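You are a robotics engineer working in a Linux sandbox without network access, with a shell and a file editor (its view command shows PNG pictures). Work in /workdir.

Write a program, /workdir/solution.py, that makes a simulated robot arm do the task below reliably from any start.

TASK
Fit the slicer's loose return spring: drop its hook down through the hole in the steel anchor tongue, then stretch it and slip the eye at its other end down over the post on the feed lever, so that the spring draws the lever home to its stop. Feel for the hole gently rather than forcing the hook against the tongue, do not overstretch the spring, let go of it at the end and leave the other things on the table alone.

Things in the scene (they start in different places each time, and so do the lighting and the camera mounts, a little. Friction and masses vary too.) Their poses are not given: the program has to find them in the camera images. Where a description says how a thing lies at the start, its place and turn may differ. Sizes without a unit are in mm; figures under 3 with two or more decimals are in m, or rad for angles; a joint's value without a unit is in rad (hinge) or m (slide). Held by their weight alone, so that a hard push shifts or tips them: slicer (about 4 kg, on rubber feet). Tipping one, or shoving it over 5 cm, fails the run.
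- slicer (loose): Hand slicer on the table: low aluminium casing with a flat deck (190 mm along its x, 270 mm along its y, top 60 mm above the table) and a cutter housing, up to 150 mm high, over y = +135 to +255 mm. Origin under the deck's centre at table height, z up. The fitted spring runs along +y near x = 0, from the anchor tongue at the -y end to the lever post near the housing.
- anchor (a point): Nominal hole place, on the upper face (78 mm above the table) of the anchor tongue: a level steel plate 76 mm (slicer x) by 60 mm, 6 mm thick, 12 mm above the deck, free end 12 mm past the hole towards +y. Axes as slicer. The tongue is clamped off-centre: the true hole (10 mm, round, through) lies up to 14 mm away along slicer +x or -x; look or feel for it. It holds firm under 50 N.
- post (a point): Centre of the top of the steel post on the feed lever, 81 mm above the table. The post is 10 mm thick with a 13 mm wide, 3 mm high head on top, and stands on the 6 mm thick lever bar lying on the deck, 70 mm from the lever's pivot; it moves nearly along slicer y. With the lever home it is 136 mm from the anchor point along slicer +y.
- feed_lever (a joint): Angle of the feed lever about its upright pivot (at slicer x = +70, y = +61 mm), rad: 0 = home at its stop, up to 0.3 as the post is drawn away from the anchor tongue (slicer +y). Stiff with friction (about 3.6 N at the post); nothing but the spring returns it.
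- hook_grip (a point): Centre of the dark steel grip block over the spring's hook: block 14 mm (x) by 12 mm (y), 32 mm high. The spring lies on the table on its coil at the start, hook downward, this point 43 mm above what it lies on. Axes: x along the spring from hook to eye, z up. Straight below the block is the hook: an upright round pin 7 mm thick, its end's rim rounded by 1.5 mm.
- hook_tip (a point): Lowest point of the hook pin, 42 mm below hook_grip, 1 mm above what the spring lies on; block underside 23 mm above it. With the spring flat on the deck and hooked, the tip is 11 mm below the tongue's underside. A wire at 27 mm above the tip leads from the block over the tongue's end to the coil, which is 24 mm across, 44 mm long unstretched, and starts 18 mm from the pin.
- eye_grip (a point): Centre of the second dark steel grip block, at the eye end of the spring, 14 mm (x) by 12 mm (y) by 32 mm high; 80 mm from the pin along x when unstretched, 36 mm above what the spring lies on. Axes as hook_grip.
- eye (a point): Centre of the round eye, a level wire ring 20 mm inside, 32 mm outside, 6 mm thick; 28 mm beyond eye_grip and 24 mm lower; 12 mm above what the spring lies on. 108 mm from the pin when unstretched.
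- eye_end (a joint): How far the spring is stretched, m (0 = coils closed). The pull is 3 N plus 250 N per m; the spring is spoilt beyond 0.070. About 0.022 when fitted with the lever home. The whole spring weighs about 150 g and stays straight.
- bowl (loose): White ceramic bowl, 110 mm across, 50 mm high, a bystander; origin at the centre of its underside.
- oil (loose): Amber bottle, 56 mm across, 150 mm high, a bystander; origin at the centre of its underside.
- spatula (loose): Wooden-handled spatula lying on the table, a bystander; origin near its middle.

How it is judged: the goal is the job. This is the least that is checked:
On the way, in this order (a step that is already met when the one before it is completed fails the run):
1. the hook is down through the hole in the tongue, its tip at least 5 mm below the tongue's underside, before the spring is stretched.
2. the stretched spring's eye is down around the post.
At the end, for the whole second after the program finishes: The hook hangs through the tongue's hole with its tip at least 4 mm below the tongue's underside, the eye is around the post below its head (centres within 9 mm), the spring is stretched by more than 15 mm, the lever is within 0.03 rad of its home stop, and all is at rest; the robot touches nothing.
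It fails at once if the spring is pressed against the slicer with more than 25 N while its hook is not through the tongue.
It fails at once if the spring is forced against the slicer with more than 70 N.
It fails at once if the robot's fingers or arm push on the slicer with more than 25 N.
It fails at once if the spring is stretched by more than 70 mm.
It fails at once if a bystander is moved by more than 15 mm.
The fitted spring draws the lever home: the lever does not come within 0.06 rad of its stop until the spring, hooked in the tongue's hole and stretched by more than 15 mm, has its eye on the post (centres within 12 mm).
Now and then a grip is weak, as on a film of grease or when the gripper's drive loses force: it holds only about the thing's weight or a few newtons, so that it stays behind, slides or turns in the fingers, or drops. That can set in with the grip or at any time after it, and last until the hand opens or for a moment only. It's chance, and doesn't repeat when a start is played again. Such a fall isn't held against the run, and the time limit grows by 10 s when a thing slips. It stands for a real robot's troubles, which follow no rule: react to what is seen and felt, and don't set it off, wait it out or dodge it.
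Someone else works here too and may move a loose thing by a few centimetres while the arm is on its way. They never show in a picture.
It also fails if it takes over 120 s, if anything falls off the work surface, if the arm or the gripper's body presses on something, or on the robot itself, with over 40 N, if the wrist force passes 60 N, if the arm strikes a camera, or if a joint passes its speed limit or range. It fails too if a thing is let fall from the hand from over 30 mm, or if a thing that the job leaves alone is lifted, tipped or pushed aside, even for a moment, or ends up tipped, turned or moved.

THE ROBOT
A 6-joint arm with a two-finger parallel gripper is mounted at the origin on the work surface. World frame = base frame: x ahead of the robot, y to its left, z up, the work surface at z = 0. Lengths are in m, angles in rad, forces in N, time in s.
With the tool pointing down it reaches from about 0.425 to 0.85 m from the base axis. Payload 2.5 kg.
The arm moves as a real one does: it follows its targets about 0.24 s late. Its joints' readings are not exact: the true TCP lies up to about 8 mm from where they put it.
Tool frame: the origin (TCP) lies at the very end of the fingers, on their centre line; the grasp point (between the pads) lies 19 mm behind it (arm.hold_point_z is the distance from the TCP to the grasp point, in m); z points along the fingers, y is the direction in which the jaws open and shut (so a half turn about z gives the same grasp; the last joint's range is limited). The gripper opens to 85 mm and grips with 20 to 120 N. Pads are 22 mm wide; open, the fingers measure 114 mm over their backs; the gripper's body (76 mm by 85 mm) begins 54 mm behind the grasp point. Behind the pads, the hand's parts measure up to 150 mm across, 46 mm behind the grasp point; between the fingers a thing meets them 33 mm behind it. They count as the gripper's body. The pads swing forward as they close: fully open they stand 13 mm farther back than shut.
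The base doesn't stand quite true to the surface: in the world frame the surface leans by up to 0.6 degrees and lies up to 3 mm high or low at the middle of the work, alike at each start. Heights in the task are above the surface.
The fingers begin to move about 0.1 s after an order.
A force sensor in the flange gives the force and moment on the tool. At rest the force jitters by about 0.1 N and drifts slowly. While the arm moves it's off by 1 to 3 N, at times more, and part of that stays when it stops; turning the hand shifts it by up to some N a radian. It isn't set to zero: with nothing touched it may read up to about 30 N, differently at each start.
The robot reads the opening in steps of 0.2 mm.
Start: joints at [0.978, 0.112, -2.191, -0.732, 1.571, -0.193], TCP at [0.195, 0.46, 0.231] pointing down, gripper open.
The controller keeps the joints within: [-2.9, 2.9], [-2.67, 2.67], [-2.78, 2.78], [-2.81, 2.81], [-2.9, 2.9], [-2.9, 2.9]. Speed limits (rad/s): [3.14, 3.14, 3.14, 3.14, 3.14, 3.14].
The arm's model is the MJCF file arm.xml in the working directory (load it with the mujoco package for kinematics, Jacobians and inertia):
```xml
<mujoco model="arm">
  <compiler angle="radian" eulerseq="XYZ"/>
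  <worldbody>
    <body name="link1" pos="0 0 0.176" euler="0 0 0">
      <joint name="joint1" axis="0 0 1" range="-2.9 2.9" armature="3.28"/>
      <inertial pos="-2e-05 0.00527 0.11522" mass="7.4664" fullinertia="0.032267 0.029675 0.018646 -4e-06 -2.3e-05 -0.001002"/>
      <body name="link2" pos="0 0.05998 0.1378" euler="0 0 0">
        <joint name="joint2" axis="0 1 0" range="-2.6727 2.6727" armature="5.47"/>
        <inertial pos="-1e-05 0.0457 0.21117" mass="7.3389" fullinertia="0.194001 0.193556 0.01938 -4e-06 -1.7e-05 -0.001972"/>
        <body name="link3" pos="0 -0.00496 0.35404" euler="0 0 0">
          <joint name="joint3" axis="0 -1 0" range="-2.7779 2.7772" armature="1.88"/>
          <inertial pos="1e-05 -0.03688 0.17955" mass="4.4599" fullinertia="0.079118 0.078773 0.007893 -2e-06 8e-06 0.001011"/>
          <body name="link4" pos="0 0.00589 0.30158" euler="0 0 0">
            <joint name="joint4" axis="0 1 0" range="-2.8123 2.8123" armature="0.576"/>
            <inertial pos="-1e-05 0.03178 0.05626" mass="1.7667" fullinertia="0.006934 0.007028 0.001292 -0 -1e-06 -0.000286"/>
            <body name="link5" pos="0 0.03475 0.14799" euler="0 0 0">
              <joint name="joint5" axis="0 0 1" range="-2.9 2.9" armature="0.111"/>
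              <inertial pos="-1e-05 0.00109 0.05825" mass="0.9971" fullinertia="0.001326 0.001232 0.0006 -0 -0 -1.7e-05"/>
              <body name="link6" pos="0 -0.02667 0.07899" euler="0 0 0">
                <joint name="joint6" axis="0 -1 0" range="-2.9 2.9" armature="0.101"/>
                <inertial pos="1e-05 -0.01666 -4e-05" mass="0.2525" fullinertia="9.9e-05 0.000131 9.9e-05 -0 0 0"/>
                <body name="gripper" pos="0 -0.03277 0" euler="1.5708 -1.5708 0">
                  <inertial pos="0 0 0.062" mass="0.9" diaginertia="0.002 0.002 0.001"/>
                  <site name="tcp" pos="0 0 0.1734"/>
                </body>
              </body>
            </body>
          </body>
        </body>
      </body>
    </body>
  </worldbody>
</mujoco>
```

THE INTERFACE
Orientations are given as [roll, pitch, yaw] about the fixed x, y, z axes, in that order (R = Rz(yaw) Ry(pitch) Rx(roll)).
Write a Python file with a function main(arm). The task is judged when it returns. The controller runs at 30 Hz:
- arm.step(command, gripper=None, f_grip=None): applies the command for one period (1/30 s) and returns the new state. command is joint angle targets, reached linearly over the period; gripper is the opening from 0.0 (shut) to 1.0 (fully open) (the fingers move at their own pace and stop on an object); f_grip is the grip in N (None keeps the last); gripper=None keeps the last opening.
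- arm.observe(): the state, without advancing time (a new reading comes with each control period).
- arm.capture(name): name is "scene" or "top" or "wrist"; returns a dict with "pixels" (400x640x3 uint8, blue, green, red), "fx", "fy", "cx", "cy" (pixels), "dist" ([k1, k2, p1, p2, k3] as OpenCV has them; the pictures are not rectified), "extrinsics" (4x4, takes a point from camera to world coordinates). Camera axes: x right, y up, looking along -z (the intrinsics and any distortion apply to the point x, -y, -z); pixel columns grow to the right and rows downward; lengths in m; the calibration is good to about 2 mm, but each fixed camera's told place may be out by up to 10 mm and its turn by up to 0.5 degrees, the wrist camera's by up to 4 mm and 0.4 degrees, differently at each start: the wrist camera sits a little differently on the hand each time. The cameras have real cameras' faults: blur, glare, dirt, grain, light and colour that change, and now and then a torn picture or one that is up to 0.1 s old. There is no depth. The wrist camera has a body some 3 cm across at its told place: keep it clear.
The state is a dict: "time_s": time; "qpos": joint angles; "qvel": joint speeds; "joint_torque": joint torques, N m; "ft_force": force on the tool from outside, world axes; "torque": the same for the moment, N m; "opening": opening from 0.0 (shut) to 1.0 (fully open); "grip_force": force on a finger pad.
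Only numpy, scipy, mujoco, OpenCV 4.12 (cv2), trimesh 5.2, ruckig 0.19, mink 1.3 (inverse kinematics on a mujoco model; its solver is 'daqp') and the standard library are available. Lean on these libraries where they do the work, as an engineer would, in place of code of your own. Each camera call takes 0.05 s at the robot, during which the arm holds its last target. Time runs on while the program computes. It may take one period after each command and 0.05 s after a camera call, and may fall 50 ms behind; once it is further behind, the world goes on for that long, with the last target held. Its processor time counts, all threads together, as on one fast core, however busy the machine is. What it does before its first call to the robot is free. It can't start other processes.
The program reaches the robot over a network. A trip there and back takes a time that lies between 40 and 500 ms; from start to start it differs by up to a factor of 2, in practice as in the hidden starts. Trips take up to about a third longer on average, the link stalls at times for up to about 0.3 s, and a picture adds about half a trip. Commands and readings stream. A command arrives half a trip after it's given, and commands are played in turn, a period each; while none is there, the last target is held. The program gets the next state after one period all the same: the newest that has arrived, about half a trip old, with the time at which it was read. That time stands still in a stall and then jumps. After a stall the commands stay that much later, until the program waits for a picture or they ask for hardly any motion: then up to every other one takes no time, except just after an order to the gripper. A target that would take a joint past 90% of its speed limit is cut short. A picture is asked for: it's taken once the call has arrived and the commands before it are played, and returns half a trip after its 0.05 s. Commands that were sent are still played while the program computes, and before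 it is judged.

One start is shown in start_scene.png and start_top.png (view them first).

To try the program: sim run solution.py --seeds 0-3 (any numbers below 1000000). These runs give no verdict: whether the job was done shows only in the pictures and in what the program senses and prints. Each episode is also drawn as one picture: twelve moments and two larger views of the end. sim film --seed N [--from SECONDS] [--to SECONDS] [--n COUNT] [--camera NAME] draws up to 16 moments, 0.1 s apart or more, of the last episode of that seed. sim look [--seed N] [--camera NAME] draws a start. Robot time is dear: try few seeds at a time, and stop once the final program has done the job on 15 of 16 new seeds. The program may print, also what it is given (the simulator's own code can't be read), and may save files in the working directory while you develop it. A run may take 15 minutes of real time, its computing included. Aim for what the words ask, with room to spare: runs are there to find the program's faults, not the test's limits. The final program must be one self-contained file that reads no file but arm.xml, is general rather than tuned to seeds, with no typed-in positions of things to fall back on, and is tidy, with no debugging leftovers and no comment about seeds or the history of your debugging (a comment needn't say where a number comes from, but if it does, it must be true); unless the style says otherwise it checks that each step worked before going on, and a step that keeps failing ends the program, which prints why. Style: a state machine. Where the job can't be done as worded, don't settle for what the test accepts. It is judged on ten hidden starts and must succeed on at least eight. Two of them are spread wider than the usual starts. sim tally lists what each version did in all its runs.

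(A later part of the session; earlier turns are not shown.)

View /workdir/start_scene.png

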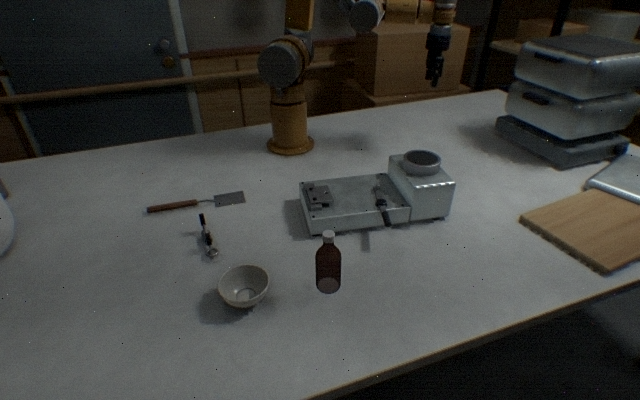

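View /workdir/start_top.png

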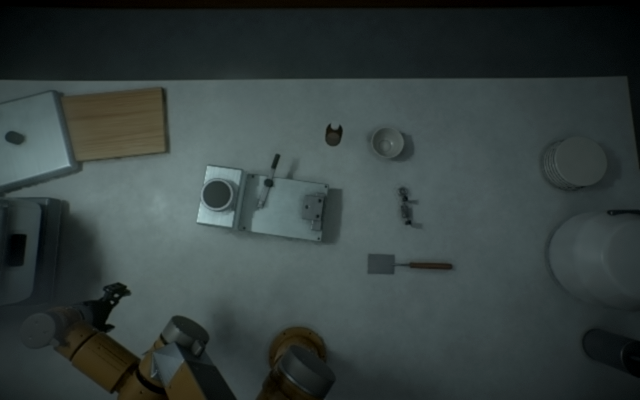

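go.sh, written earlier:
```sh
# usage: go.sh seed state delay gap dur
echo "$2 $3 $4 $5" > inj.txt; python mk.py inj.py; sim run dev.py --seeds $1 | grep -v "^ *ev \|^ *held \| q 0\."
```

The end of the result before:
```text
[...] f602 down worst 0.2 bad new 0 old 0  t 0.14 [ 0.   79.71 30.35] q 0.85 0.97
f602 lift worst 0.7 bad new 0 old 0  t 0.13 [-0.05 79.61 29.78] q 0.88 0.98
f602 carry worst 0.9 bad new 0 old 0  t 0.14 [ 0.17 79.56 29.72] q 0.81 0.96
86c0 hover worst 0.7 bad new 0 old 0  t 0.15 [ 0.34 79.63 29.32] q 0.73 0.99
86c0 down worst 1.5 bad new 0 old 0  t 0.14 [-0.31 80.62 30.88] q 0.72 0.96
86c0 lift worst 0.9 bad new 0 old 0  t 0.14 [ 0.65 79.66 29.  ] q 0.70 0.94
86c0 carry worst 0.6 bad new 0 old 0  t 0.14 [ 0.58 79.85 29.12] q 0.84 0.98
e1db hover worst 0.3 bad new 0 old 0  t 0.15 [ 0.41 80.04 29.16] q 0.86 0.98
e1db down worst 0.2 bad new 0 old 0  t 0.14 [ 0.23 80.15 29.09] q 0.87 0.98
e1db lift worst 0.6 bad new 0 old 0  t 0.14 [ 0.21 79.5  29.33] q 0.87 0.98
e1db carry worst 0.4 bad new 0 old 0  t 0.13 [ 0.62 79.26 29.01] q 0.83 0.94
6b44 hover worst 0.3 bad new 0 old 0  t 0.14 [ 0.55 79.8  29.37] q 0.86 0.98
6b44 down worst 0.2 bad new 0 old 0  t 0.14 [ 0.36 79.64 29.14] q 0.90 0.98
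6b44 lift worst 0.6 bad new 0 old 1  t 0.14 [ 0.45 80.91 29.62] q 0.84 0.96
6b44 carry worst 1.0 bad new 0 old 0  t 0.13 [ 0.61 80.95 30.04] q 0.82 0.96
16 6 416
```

```bash
cd /workdir && sed -n 1,620p solution.py
```

```bash
cd /workdir && sed -n 620,1230p solution.py
```

```bash
cd /workdir && cat bench.py ed.py mk.py go.sh; sim tally
```

```text
"""Fit the slicer's return spring.

The hand takes the spring by its eye block with the jaws along the spring: the pull then bears on the
face of a pad, and the wrist camera sees the spring from the side. Spring and slicer are measured by
fitting edge models to wrist pictures, so the camera's mounting error drops out of their difference.
The state machine is the class Job at the end of the file.
"""
from collections import Counter, deque

import cv2
import mink
import mujoco
import numpy as np
import ruckig
from scipy import fft, ndimage
from scipy.spatial.transform import Rotation

MM = 1e-3
X, Y, Z = np.eye(3)


# ---------------------------------------------------------------- geometry

def frame(position=(0, 0, 0), rotvec=(0, 0, 0)):
    T = np.eye(4)
    T[:3, :3] = Rotation.from_rotvec(rotvec).as_matrix()
    T[:3, 3] = position
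    return T


def turn_about(point, rotvec):
    return frame(point, rotvec) @ frame(-np.asarray(point))


def apply(T, points):
    return points @ T[:3, :3].T + T[:3, 3]


def unit(v):
    return v / (np.linalg.norm(v, axis=-1, keepdims=True) + 1e-12)


def heading(v):
    return np.arctan2(v[1], v[0])


def wrap(a):
    return (a + np.pi) % (2 * np.pi) - np.pi


def angle(T):
    return Rotation.from_matrix(T[:3, :3]).magnitude()


def mm(*values):
    return np.array(values, float) * MM


# ---------------------------------------------------------------- edge models
# A model is a table of edge samples. Each is a point on a line swept by a ball; it shows as an
# outline where the line of sight grazes it between the two face normals. Arguments are in mm.

EDGE = np.dtype([("at", float, 3), ("along", float, 3), ("face_a", float, 3), ("face_b", float, 3),
                 ("radius", float), ("light", float), ("name", "U12")])
DARK, STEEL, ANY = 0.0, 0.6, 1.0  # "light": how much an edge counts that is lighter inside than outside


def samples(name, at, along, face_a, face_b, radius=0.0, light=ANY):
    e = np.zeros(len(at), EDGE)
    e["at"], e["along"], e["face_a"], e["face_b"] = at * MM, along, face_a, face_b
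    e["radius"], e["light"], e["name"] = radius * MM, light, name
    return e


def line(name, start, end, step, face_a, face_b=None, **style):
    start, end = np.array(start, float), np.array(end, float)
    n = max(2, round(np.linalg.norm(end - start) / step))
    at = start + np.outer((np.arange(n) + 0.5) / n, end - start)
    return samples(name, at, unit(end - start), face_a, face_a if face_b is None else face_b, **style)


def rod(name, start, end, step, **style):
    return np.concatenate([line(name, start, end, step, side, **style) for side in (Y, -Y)])


def circle(name, centre, size, n, side=1, face_b=None, **style):
    a = np.arange(n) * 2 * np.pi / n
    out = np.c_[np.cos(a), np.sin(a), 0 * a]
    return samples(name, centre + size * out, np.cross(Z, out), side * out,
                   side * out if face_b is None else face_b, **style)


def stud(name, centre, size, height, n):
    return np.concatenate([circle(name, centre + height * Z, size, n, face_b=Z, light=DARK),
                           circle(name, centre, size, n, face_b=-Z, light=DARK)])


def rectangle(name, x0, x1, y0, y1, z, step):
    return np.concatenate([line(name, (x0, y0, z), (x1, y0, z), step, -Y), line(name, (x0, y1, z), (x1, y1, z), step, Y),
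                           line(name, (x0, y0, z), (x0, y1, z), step, -X), line(name, (x1, y0, z), (x1, y1, z), step, X)])


def grip_block(name, centre):
    bevel = 1.2
    half = np.array([6.8, 5.8, 15.8]) - bevel
    edges = []
    for along, a, b in ((X, Y, Z), (Y, Z, X), (Z, X, Y)):
        for face_a, face_b in ((a, b), (a, -b), (-a, b), (-a, -b)):
            middle = centre + half * (face_a + face_b)
            edges.append(line(name, middle - half * along, middle + half * along, 2, face_a, face_b,
                              radius=bevel, light=DARK))
    return np.concatenate(edges)


def transformed(T, edges):
    e = edges.copy()
    e["at"] = apply(T, e["at"])
    for field in ("along", "face_a", "face_b"):
        e[field] = e[field] @ T[:3, :3].T
    return e


# Spring frame: origin under the pin on the surface the spring lies on, x towards the eye, z up.
HOOK_TIP, HOOK_BLOCK, EYE_BLOCK, EYE = mm(0, 0, 1), mm(0, 0, 40), mm(80, 0, 33), mm(108, 0, 12)
BLOCK_HALF = mm(7, 6, 16)
MIDDLE = mm(60, 0, 12)
# Slicer frame, as in the task.
DECK_Z = 60 * MM
ANCHOR, PIVOT, POST_HOME = mm(0, -75, 78), mm(70, 61, 0), mm(0, 61, 81)


class Spring:
    """Pose of the hook end, and joints = [stretch]."""
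    ENDS = (HOOK_TIP, EYE)
    HOOK_END = np.concatenate([
        grip_block("hook block", HOOK_BLOCK / MM),
        rod("pin", (0, 0, 3), (0, 0, 23), 2, radius=3.4, light=STEEL)])
    COIL = rod("coil", (20, 0, 12), (60, 0, 12), 3, radius=11.4, light=STEEL)
    EYE_END = np.concatenate([
        grip_block("eye block", EYE_BLOCK / MM),
        circle("ring", EYE / MM, 12.7, 36, radius=2.8, light=STEEL),
        circle("ring", EYE / MM, 12.7, 24, side=-1, radius=2.8, light=STEEL)])

    def __init__(self, pose, joints=(0.0,)):
        self.pose, self.joints, self.seen = pose, np.array(joints, float), Counter()
        self.match = 0.0

    def eye_end(self):
        return self.pose @ frame(self.joints[0] * X)

    def edges(self):
        coil = self.COIL.copy()
        coil["at"][:, 0] += self.joints[0] * (coil["at"][:, 0] - 18 * MM) / (44 * MM)
        return np.concatenate([transformed(self.pose, self.HOOK_END), transformed(self.pose, coil),
                               transformed(self.eye_end(), self.EYE_END)])

    def quality(self):
        return np.mean([self.seen[name] for name in ("hook block", "eye block", "ring", "turns")])

    def in_hand_quality(self):
        """The two best of the features that the fingers leave in sight."""
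        return np.mean(sorted(self.seen[name] for name in ("hook block", "block ends", "ring"))[1:])

    def cover(self):
        """Boxes round the whole spring, for masking it."""
        half = self.joints[0] / 2 * X
        return [(self.eye_end() @ frame(EYE), mm(17, 17, 4)), (self.pose @ frame(mm(0, 0, 28)), mm(6, 6, 28)),
                (self.pose @ frame(mm(50, 0, 14) + half), mm(42, 12, 12) + half)]

    def solids(self):
        """Boxes inside the spring's thick parts, which hide its other edges."""
        coil = mm(40, 0, 12) + self.joints[0] / 2 * X
        return [(self.pose @ frame(HOOK_BLOCK), BLOCK_HALF - 1.5 * MM),
                (self.eye_end() @ frame(EYE_BLOCK), BLOCK_HALF - 1.5 * MM),
                (self.pose @ frame(coil), mm(22, 8, 8) + self.joints[0] / 2 * X)]


class Slicer:
    """Pose, and joints = [tongue offset, lever angle]."""
    ENDS = ()
    BODY = np.concatenate([
        *[stud("deck screw", np.array([x, y, 60]), 3.9, 1, 16) for x in (-85, 85) for y in (-125, 115)],
        circle("pivot", np.array([70, 61, 71]), 13.3, 24, face_b=Z, light=DARK)])
    TONGUE = np.concatenate([
        rectangle("tongue", -38, 38, -123, -63, 78, 4),
        circle("hole", ANCHOR / MM, 5.6, 24),
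        *[stud("screw", np.array([x, -112, 78]), 5.4, 4, 24) for x in (-25, 25)]])
    LEVER = np.concatenate([
        line("bar", (-12, 51.7, 66), (52, 51.7, 66), 3, -Y), line("bar", (-12, 70.3, 66), (52, 70.3, 66), 3, Y),
        rod("handle", (124, 61, 63), (168, 61, 63), 4, radius=8.4, light=DARK),
        circle("post", POST_HOME / MM, 6.2, 24),
        transformed(frame(PIVOT), circle("pivot", 61 * Z, 15.8, 32, light=DARK)[np.r_[4:13, 20:29]])])

    def __init__(self, pose, joints=(0.0, 0.0)):
        self.pose, self.joints, self.seen = pose, np.array(joints, float), Counter()
        self.match = 0.0

    def tongue(self):
        return self.pose @ frame(self.joints[0] * X)

    def lever(self):
        return self.pose @ turn_about(PIVOT, -self.joints[1] * Z)

    def hole(self):
        return apply(self.tongue(), ANCHOR)

    def post(self):
        return apply(self.lever(), POST_HOME)

    def edges(self):
        return np.concatenate([transformed(self.pose, self.BODY), transformed(self.tongue(), self.TONGUE),
                               transformed(self.lever(), self.LEVER)])

    def quality(self):
        return np.mean([self.seen[name] for name in ("deck screw", "pivot", "tongue", "screw", "hole")])

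    def lever_quality(self):
        return np.mean([self.seen[name] for name in ("bar", "post")])

    def solids(self):
        return []


# ---------------------------------------------------------------- pictures

class View:
    """One picture with its camera, and the boxes that block its sight."""

    def __init__(self, shot, blockers=()):
        self.colour = np.asarray(shot["pixels"])
        self.K = np.array([[shot["fx"], 0, shot["cx"]], [0, shot["fy"], shot["cy"]], [0, 0, 1.0]])
        self.dist = np.array(shot["dist"], float)
        self.camera = np.array(shot["extrinsics"]) @ np.diag([1, -1, -1, 1.0])
        self.blockers = list(blockers)
        self.usable = np.zeros(self.colour.shape[:2], bool)
        self.usable[4:-4, 4:-4] = True
        grey = cv2.medianBlur(cv2.cvtColor(self.colour, cv2.COLOR_BGR2GRAY), 3).astype(np.float32)
        grey = cv2.GaussianBlur(grey, (0, 0), 0.7) + 0.25 * np.percentile(grey, 70) + 1
        self.light = np.log(grey)
        self.slope = np.dstack([cv2.Sobel(grey, -1, 1, 0), cv2.Sobel(grey, -1, 0, 1)]) / (
            8 * cv2.GaussianBlur(grey, (0, 0), 8)[..., None])

    def project(self, points):
        p = apply(np.linalg.inv(self.camera), points)
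        xy = p[..., :2] / np.maximum(p[..., 2:], 1e-3)
        x, y = xy[..., 0], xy[..., 1]
        r2 = np.minimum(x * x + y * y, 2.0)
        k1, k2, p1, p2, k3 = self.dist
        gain = 1 + r2 * (k1 + r2 * (k2 + r2 * k3))
        bent = np.stack([x * gain + 2 * p1 * x * y + p2 * (r2 + 2 * x * x),
                         y * gain + 2 * p2 * x * y + p1 * (r2 + 2 * y * y)], -1)
        return bent * np.diag(self.K)[:2] + self.K[:2, 2]

    def shows(self, points, solids=()):
        """Which points are in the usable part of the picture with no box in front of them."""
        pixel = np.clip(self.project(points), 0, np.array(self.usable.shape[::-1]) - 1).astype(int)
        ok = self.usable[pixel[..., 1], pixel[..., 0]]
        for pose, half in [*self.blockers, *solids]:
            inverse = np.linalg.inv(pose)
            eye = apply(inverse, self.camera[:3, 3])
            ray = apply(inverse, points) - eye + 1e-12
            a, b = (-half - eye) / ray, (half - eye) / ray
            enter, leave = np.minimum(a, b).max(-1), np.maximum(a, b).min(-1)
            ok &= (enter > leave) | (enter > 1)
        return ok

    def outline(self, thing):
        """The thing's edge samples, their offsets to the outline, their image normals, and which show."""
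        e = thing.edges()
        out = unit(np.cross(e["along"], self.camera[:3, 3] - e["at"]))
        out[np.sum(out * (e["face_a"] + e["face_b"]), 1) < 0] *= -1
        grazed = np.minimum(np.sum(out * e["face_a"], 1), np.sum(out * e["face_b"], 1)) > -0.02
        offset = out * e["radius"][:, None]
        points = e["at"] + offset
        uv = self.project(points)
        normal = unit(self.project(points + MM * e["along"]) - uv)[:, ::-1] * (1, -1)
        normal[np.sum(normal * (self.project(points + MM * out) - uv), 1) < 0] *= -1
        return e, offset, uv, normal, grazed & self.shows(points, thing.solids())

    def foreshortening(self, edges):
        """1 for an edge seen from the side, 0 for one seen end on, whose samples crowd together."""
        return np.linalg.norm(np.cross(edges["along"], unit(self.camera[:3, 3] - edges["at"])), axis=1)

    def edge_strength(self, uv, normal, light, shifts):
        """Strength, 0 to 1, of an edge across each normal, at each shift along it (pixels)."""
        at = (uv[:, None] + shifts[None, :, None] * normal[:, None]).astype(np.float32)
        slope = cv2.remap(self.slope, at, None, cv2.INTER_CUBIC)
        across = np.sum(slope * normal[:, None], -1)
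        size = np.linalg.norm(slope, axis=-1) + 1e-6
        strength = np.abs(across) * (across / size) ** 2
        return strength / (strength + 0.025) * np.where(across > 0, 1, light[:, None])

    def stripes(self, start, end):
        """How strongly, 0 to 1, the picture is striped across the line between two points."""
        points = np.linspace(start, end, 60)
        uv, shown = self.project(points), self.shows(points)
        along = np.tile(unit(uv[-1] - uv[0]), (len(uv), 1))
        strength = self.edge_strength(uv, along, np.ones(len(uv)), np.zeros(1))
        return min(1.0, 2 * strength[shown].sum() / max(15, shown.sum()))

    def score(self, thing, names):
        e, _, uv, normal, shown = self.outline(thing)
        use = shown & np.isin(e["name"], names)
        if not use.any():
            return 0.0
        strength = self.edge_strength(uv[use], normal[use], e["light"][use], np.array([-1.0, 0.0, 1.0]))
        return strength.mean(1).sum() / (use.sum() + 5)

    def from_above(self, image, centre, cells, cell, z):
        """The image as a map of the level plane at height z: rows run along y, columns along x."""
        ticks = (np.arange(2 * cells + 1) - cells) * cell
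        gx, gy = np.meshgrid(centre[0] + ticks, centre[1] + ticks)
        points = np.dstack([gx, gy, np.full_like(gx, z)])
        level = cv2.remap(image, self.project(points).astype(np.float32), None, cv2.INTER_LINEAR,
                          borderMode=cv2.BORDER_REPLICATE)
        return level, self.shows(points[::3, ::3]).repeat(3, 0).repeat(3, 1)[:len(ticks), :len(ticks)]


# How far, in pixels, the successive rounds of a fit look for edges.
WIDE, NARROW = (13, 9, 6, 4, 3, 2, 2), (6, 4, 3, 2, 2)
FIXED = 1e-6  # the spread of what a fit must leave alone


def fit(view, thing, spread, centre, reaches=WIDE[1:]):
    """Move a thing's model onto the picture's edges.

    spread: how far it may be off, along and about its own axes at the point centre, and in its joints."""
    spread = np.array(spread, float)

    def moved(p):
        p = p * spread
        return type(thing)(thing.pose @ frame(p[:3]) @ turn_about(centre, p[3:6]), thing.joints + p[6:])

    p = np.zeros(len(spread))
    for reach in reaches:
        e, offset, uv, normal, shown = view.outline(moved(p))
        if shown.sum() < 20:
            break
        offset, uv, normal = offset[shown], uv[shown], normal[shown]
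        shifts = np.arange(-reach - 0.25, reach + 0.3, 0.25)
        strength = view.edge_strength(uv, normal, e["light"][shown], shifts)
        inner = strength[:, 1:-1]
        peaks = inner * ((inner >= strength[:, :-2]) & (inner >= strength[:, 2:]))
        best = np.argmax(peaks * np.exp(-0.5 * (shifts[1:-1] / reach) ** 2), 1)
        gap = shifts[1:-1][best]
        weight = peaks[np.arange(len(best)), best] ** 2 * view.foreshortening(e[shown])
        J = np.column_stack([np.sum((view.project(moved(p + d).edges()["at"][shown] + offset) - uv) * normal, 1) / 0.01
                             for d in 0.01 * np.eye(len(p))])
        step = np.zeros(len(p))
        for _ in range(6):
            w = 0.5 * weight / (1 + ((gap - J @ step) / (0.35 * reach)) ** 2)
            step = np.linalg.solve(J.T @ (w[:, None] * J) + np.eye(len(p)), J.T @ (w * gap) - p)
        p += step
    return assess(view, moved(p))


def block_ends_seen(view, spring):
    """Share of the eye block's lower and upper outline that shows between the fingers."""
    near = np.sign(apply(np.linalg.inv(spring.pose), view.camera[:3, 3])[1])
    ends = transformed(spring.eye_end(), np.concatenate([
        line("end", (77, 5.6 * side, z), (83, 5.6 * side, z), 1, side * Y, light=DARK)
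        for side, z in ((near, 17.4), (-near, 48.6))]))
    uv = view.project(ends["at"])
    normal = unit(view.project(ends["at"] + MM * ends["face_a"]) - uv)
    return np.mean(view.edge_strength(uv, normal, ends["light"], np.arange(-2.0, 3)).max(1) > 0.35)


def assess(view, thing):
    """Note in thing.seen the share of each feature's samples that lie on an edge, and in thing.match
    the mean strength of the edges under the features."""
    e, _, uv, normal, shown = view.outline(thing)
    strength = view.edge_strength(uv, normal, np.ceil(e["light"]), np.arange(-2, 2.1, 0.5))
    on_edge = (strength.max(1) > 0.3) & (np.abs(strength.argmax(1) - 4) < 4)
    thing.seen = {name: on_edge[shown & (e["name"] == name)].sum() / max(8, (shown & (e["name"] == name)).sum())
                  for name in np.unique(e["name"]).tolist()}
    under = view.edge_strength(uv, normal, e["light"], np.array([-0.5, 0.5])).mean(1)
    weight = shown * view.foreshortening(e)
    parts = [weight * (e["name"] == name) for name in thing.seen]
    thing.match = np.mean([part @ under / (part.sum() + 4) for part in parts])
    if isinstance(thing, Spring):
        thing.seen["turns"] = view.stripes(apply(thing.pose, mm(22, 0, 12)), apply(thing.eye_end(), mm(58, 0, 12)))
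        thing.seen["block ends"] = block_ends_seen(view, thing)
    return thing


def search(view, edges, dark_points, floor, centre, radius, cell, yaws, count=1):
    """Best places of a model that lies on a level floor, its origin within radius of centre, as (score, pose).

    Layer by layer, the model's edge directions and dark points are correlated with the picture as
    mapped to that height. Directions are doubled angles, so that an edge's polarity doesn't matter."""
    points = np.vstack([edges["at"], dark_points])
    double = 2 * np.arctan2(edges["along"][:, 1], edges["along"][:, 0])
    is_edge = np.arange(len(points)) < len(edges)
    layer = np.round(points[:, 2] / (8 * cell))
    half = int(np.linalg.norm(points[:, :2], axis=1).max() / cell) + 2
    cells = int(radius / cell)
    size = 2 * (cells + half) + 1
    fast = cv2.getOptimalDFTSize(size)
    spectra = {}
    for k in np.unique(layer):
        level, shown = view.from_above(view.light, centre, cells + half, cell, floor + points[layer == k, 2].mean())
        slope = (cv2.Sobel(level, -1, 1, 0) + 1j * cv2.Sobel(level, -1, 0, 1)) / 8
        direction = -slope ** 2 / (np.abs(slope) ** 2 + 0.03 ** 2) * shown
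        box = np.ones((int(45 * MM / cell) | 1,) * 2, np.uint8)
        darkness = np.clip(cv2.morphologyEx(level, cv2.MORPH_BLACKHAT, box) / 0.6, 0, 1) * shown
        spectra[k] = [fft.fft2(ndimage.gaussian_filter(m, 0.7).astype(np.complex64), (fast, fast))
                      for m in (direction, darkness)]
    scores = []
    for yaw in yaws:
        col, row = np.round(apply(frame(rotvec=yaw * Z), points)[:, :2] / cell).astype(int).T + half
        value = np.r_[np.exp(1j * (double + 2 * yaw)), np.ones(len(dark_points))]
        total = 0
        for k, pair in spectra.items():
            for spectrum, use in zip(pair, (is_edge & (layer == k), ~is_edge & (layer == k))):
                if use.any():
                    stamp = np.zeros((fast, fast), np.complex64)
                    np.add.at(stamp, (row[use], col[use]), value[use])
                    total = total + spectrum * fft.fft2(stamp).conj()
        scores.append(fft.ifft2(total).real[:2 * cells + 1, :2 * cells + 1] / len(points))
    scores = np.array(scores)
    found = []
    for _ in range(count):
        k, row, col = np.unravel_index(scores.argmax(), scores.shape)
        place = [centre[0] + (col - cells) * cell, centre[1] + (row - cells) * cell, floor]
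        found.append((scores[k, row, col], frame(place, yaws[k] * Z)))
        near = np.abs(wrap(yaws - yaws[k])) < 0.5
        scores[near, max(0, row - 8):row + 9, max(0, col - 8):col + 9] = -1
    return found


def finger_boxes(tool, opening):
    """Boxes round the fingers and their linkage, which hide part of the wrist picture."""
    gap, back = 42.5 * opening, 13 * opening ** 3
    boxes = []
    for side in (-1, 1):
        boxes.append((tool @ frame(mm(0, side * (gap + 6), -20 - back)), mm(12, 9, 20)))
        boxes.append((tool @ frame(mm(0, side * (gap + 12), -60 - back)), mm(17, 15, 22)))
        boxes.append((tool @ frame(mm(0, side * (gap / 2 + 30), -75 - back)), mm(19, 30, 20)))
    return boxes


# ---------------------------------------------------------------- finding things

SLICER_OUTLINE = np.concatenate([
    rectangle("deck", -93, 93, -134, 135, 60, 6), rectangle("housing", -90, 90, 137, 252, 133, 8),
    circle("cup", np.array([0, 195, 150]), 40, 40), circle("pivot", np.array([70, 61, 66]), 15, 12),
    rectangle("tongue", -38, 38, -123, -63, 78, 10)])
SPRING_OUTLINE = np.concatenate([
    Spring.HOOK_END, Spring.COIL, Spring.EYE_END,
    *[line("turn", (x, -6, 22), (x, 6, 22), 6, X) for x in range(22, 60, 4)]])
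SPRING_DARK = np.array([block + z * MM * Z for block in (HOOK_BLOCK, EYE_BLOCK) for z in np.arange(-12, 14, 0.75)])
# The ways the spring can rest, as poses that put its middle over the origin: upright, or on either side.
UPRIGHT = [frame(-MIDDLE * X)]
ON_SIDE = [frame(13 * MM * Z, roll * X) @ frame(-MIDDLE) for roll in (1.62, -1.62)]
ALL_YAWS = np.radians(np.arange(0, 360, 5))
REACH = (0.425, 0.85)
WORK_MIDDLE, WORK_RADIUS = np.array([0.5, 0.0]), 0.6  # the square in front of the robot that is searched
WRIST_SPREAD = [5 * MM] * 3 + [0.01, 0.01, 0.03]


def slicer_boxes(pose):
    return [(pose @ frame(mm(0, 0, 41)), mm(95, 135, 41)), (pose @ frame(mm(0, 195, 75)), mm(95, 60, 75)),
            (pose @ frame(mm(135, 50, 63)), mm(42, 28, 10))]


def slicer_guess(view):
    """Score and pose of the best match for the slicer in the top picture."""
    dark = np.tile(PIVOT + 70 * MM * Z, (5, 1))
    return search(view, SLICER_OUTLINE, dark, 0, WORK_MIDDLE, WORK_RADIUS, 5 * MM, ALL_YAWS)[0]


def coloured(view):
    """Pixels that are amber or brown beside the grey of the table: bottle, wood and the arm."""
    bgr = np.log(cv2.GaussianBlur(view.colour.astype(np.float32), (0, 0), 1.2) + 8)
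    redness = bgr[..., 2] - (bgr[..., 0] + bgr[..., 1]) / 2
    return redness > np.median(redness[view.light > np.median(view.light)]) + 0.13


def spring_guesses(view, rests):
    """Poses of the spring at the places in the top picture that look most like it, best first."""
    dark = np.vstack([SPRING_DARK[::3], np.linspace(mm(10, 0, 20), mm(120, 0, 12), 24)])
    from_top = np.concatenate([Spring.COIL, circle("ring", EYE / MM, 16, 36),
                               rectangle("block", -7, 7, -6, 6, 50, 3), rectangle("block", 73, 87, -6, 6, 44, 3)])
    from_side = np.concatenate([
        *[line("block", (x, 0, z), (x, 0, z + 32), 2, X) for x, z in ((-7, 24), (7, 24), (73, 17), (87, 17))],
        *[line("coil", (18, 0, z), (62, 0, z), 3, Z) for z in (0, 24)]])
    found = [(score, pose @ rest) for rest in rests for score, pose in
             search(view, transformed(rest, from_top if rest[2, 2] > 0.5 else from_side), apply(rest, dark), 0,
                    WORK_MIDDLE, WORK_RADIUS, 3.5 * MM, ALL_YAWS[::2], 20)]
    guesses = []
    for _, pose in sorted(found, key=lambda guess: -guess[0]):
        middle = apply(pose, MIDDLE)
        apart = all(np.linalg.norm(middle - apply(other, MIDDLE)) > 0.08 for other in guesses)
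        if apart and REACH[0] - 0.05 < np.linalg.norm(middle[:2]) < REACH[1] + 0.03:
            guesses.append(pose)
    return guesses[:3]


def find_bystanders(view, colour_mask):
    """Upright columns (x, y, radius, height) over the bowl and over whatever is coloured."""
    cell, cells = 0.012, int(WORK_RADIUS / 0.012)
    level, _ = view.from_above(colour_mask.astype(np.float32), WORK_MIDDLE, cells, cell, 0.06)
    xy = WORK_MIDDLE + (np.argwhere(level > 0.5)[:, ::-1] - cells) * cell
    rim = circle("rim", 50 * Z, 54, 60)
    (_, bowl), = search(view, rim, np.zeros((0, 3)), 0, WORK_MIDDLE, WORK_RADIUS, 4 * MM, np.zeros(1))
    return np.vstack([np.c_[xy, np.tile([0.015, 0.15], (len(xy), 1))], [*bowl[:2, 3], 0.06, 0.05]])


def best_fit(view, thing, spread, centre, step=5 * MM, reaches=WIDE):
    """Fit, then try to better the result from starts that are a step nearer, farther or swung aside.

    A single fit can settle on the wrong edges, such as the ring's inner rim for its outer one."""
    best = fit(view, thing, spread, centre, reaches)
    ray = unit(apply(thing.pose, centre) - view.camera[:3, 3])
    kicks = [frame(sign * step * ray) for sign in (1, -1)]
    kicks += [turn_about(apply(thing.pose, pivot), sign * 0.035 * thing.pose[:3, 2])
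              for pivot in thing.ENDS for sign in (1, -1)]
    for _ in range(2):
        trials = [fit(view, type(thing)(kick @ best.pose, best.joints), spread, centre, NARROW) for kick in kicks]
        before, best = best, max([best, *trials], key=lambda trial: trial.match)
        if best.match < before.match + 0.02:
            break
    return best


def find_spring(view, centre, radius, floors, rests, floor_at=None):
    """The spring as a wrist picture shows it, resting in one of the given ways on one of the floors.

    floor_at(point), if given, tells which floor there is under a point."""
    guesses = []
    for floor in floors:
        for rest in rests:
            edges = transformed(rest, SPRING_OUTLINE)
            edges = edges[(np.abs(edges["along"][:, 2]) < 0.5) & (edges["face_a"][:, 2] + edges["face_b"][:, 2] > -0.5)]
            for score, pose in search(view, edges, apply(rest, SPRING_DARK), floor, centre, radius, 1.6 * MM, ALL_YAWS, 2):
                if floor_at is None or floor_at(pose[:3, 3]) == floor:
                    guesses.append((score, pose @ rest))
    guesses.sort(key=lambda guess: -guess[0])
    spread = [3 * MM] * 3 + ([0.03, 0.02] if len(rests) == 1 else [0.08, 0.04]) + [0.06, FIXED]
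    trials = []
    for _, pose in guesses[:2 * len(rests)]:
        trials.append(best_fit(view, Spring(pose), spread, MIDDLE))
        if trials[-1].quality() > 0.75:
            break
    return max(trials, key=Spring.quality, default=Spring(np.eye(4)))


def scan_joint(view, thing, joint, values, names):
    """The thing with one joint at the value that best explains the named features."""
    chosen = np.arange(len(thing.joints)) == joint
    trials = [type(thing)(thing.pose, np.where(chosen, value, thing.joints)) for value in values]
    return max(trials, key=lambda trial: view.score(trial, names))


def scan_lever(view, slicer):
    return scan_joint(view, slicer, 1, np.arange(-0.02, 0.33, 0.01), ["bar", "handle", "post"])


def find_slicer(view, rough):
    """The slicer as a wrist picture shows it, within some centimetres of a rough pose."""
    marks = np.concatenate([Slicer.BODY[Slicer.BODY["face_b"][:, 2] > 0.5], rectangle("deck", -93, 93, -134, 135, 60, 8),
                            line("tongue", (-24, -63, 78), (24, -63, 78), 4, Y)])
    dark = np.array([mm(70 + dx, 61 + dy, 70) for dx in range(-8, 9, 4) for dy in range(-8, 9, 4)])
    yaws = heading(rough[:, 0]) + np.radians(np.arange(-24, 24.1, 1.5))
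    trials = []
    for _, pose in search(view, marks, dark, rough[2, 3], rough[:2, 3], 0.07, 2 * MM, yaws, 3):
        slicer = Slicer(pose, (0, 0.2))
        slicer = scan_joint(view, slicer, 0, np.arange(-16, 16.1) * MM, ["tongue", "screw", "hole"])
        slicer = best_fit(view, scan_lever(view, slicer), WRIST_SPREAD + [5 * MM, 0.05], DECK_Z * Z, 7 * MM)
        slicer = scan_joint(view, slicer, 0, np.arange(-16, 16.1) * MM, ["tongue", "screw", "hole"])
        trials.append(fit(view, scan_lever(view, slicer), WRIST_SPREAD + [2 * MM, 0.02], DECK_Z * Z, NARROW))
        if trials[-1].quality() > 0.75:
            break
    return max(trials, key=Slicer.quality)


# ---------------------------------------------------------------- the robot

PERIOD = 1 / 30
STROKE = 85 * MM
OPEN_GAP = 34 * MM
GRIP_FORCE = 80
JOINT_SPEEDS = np.array([1.2, 1.2, 1.2, 1.5, 1.5, 2.2])


class Abort(Exception):
    """The job can't go on."""


class Slipped(Exception):
    """The spring has left its place between the fingers."""


def pointing_down(position, yaw):
    return frame(position, yaw * Z) @ frame(rotvec=np.pi * X)


def raised(pose, height):
    return frame(height * Z) @ pose


def at_height(pose, z):
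    return raised(pose, z - pose[2, 3])


class Robot:
    """Tool moves, force readings and pictures."""

    def __init__(self, arm):
        self.arm = arm
        model = mujoco.MjModel.from_xml_path("arm.xml")
        model.jnt_range[:] *= 0.99
        self.joint_limit = model.jnt_range[:, 1]
        self.kinematics = mink.Configuration(model)
        self.task = mink.FrameTask("tcp", "site", position_cost=1.0, orientation_cost=0.3, lm_damping=0.3)
        self.limits = [mink.ConfigurationLimit(model)]
        self.state = arm.observe()
        self.q = np.array(self.state["qpos"])
        self.forces = deque([self.state["ft_force"]], maxlen=6)
        self.stale = 0  # periods without a new reading
```

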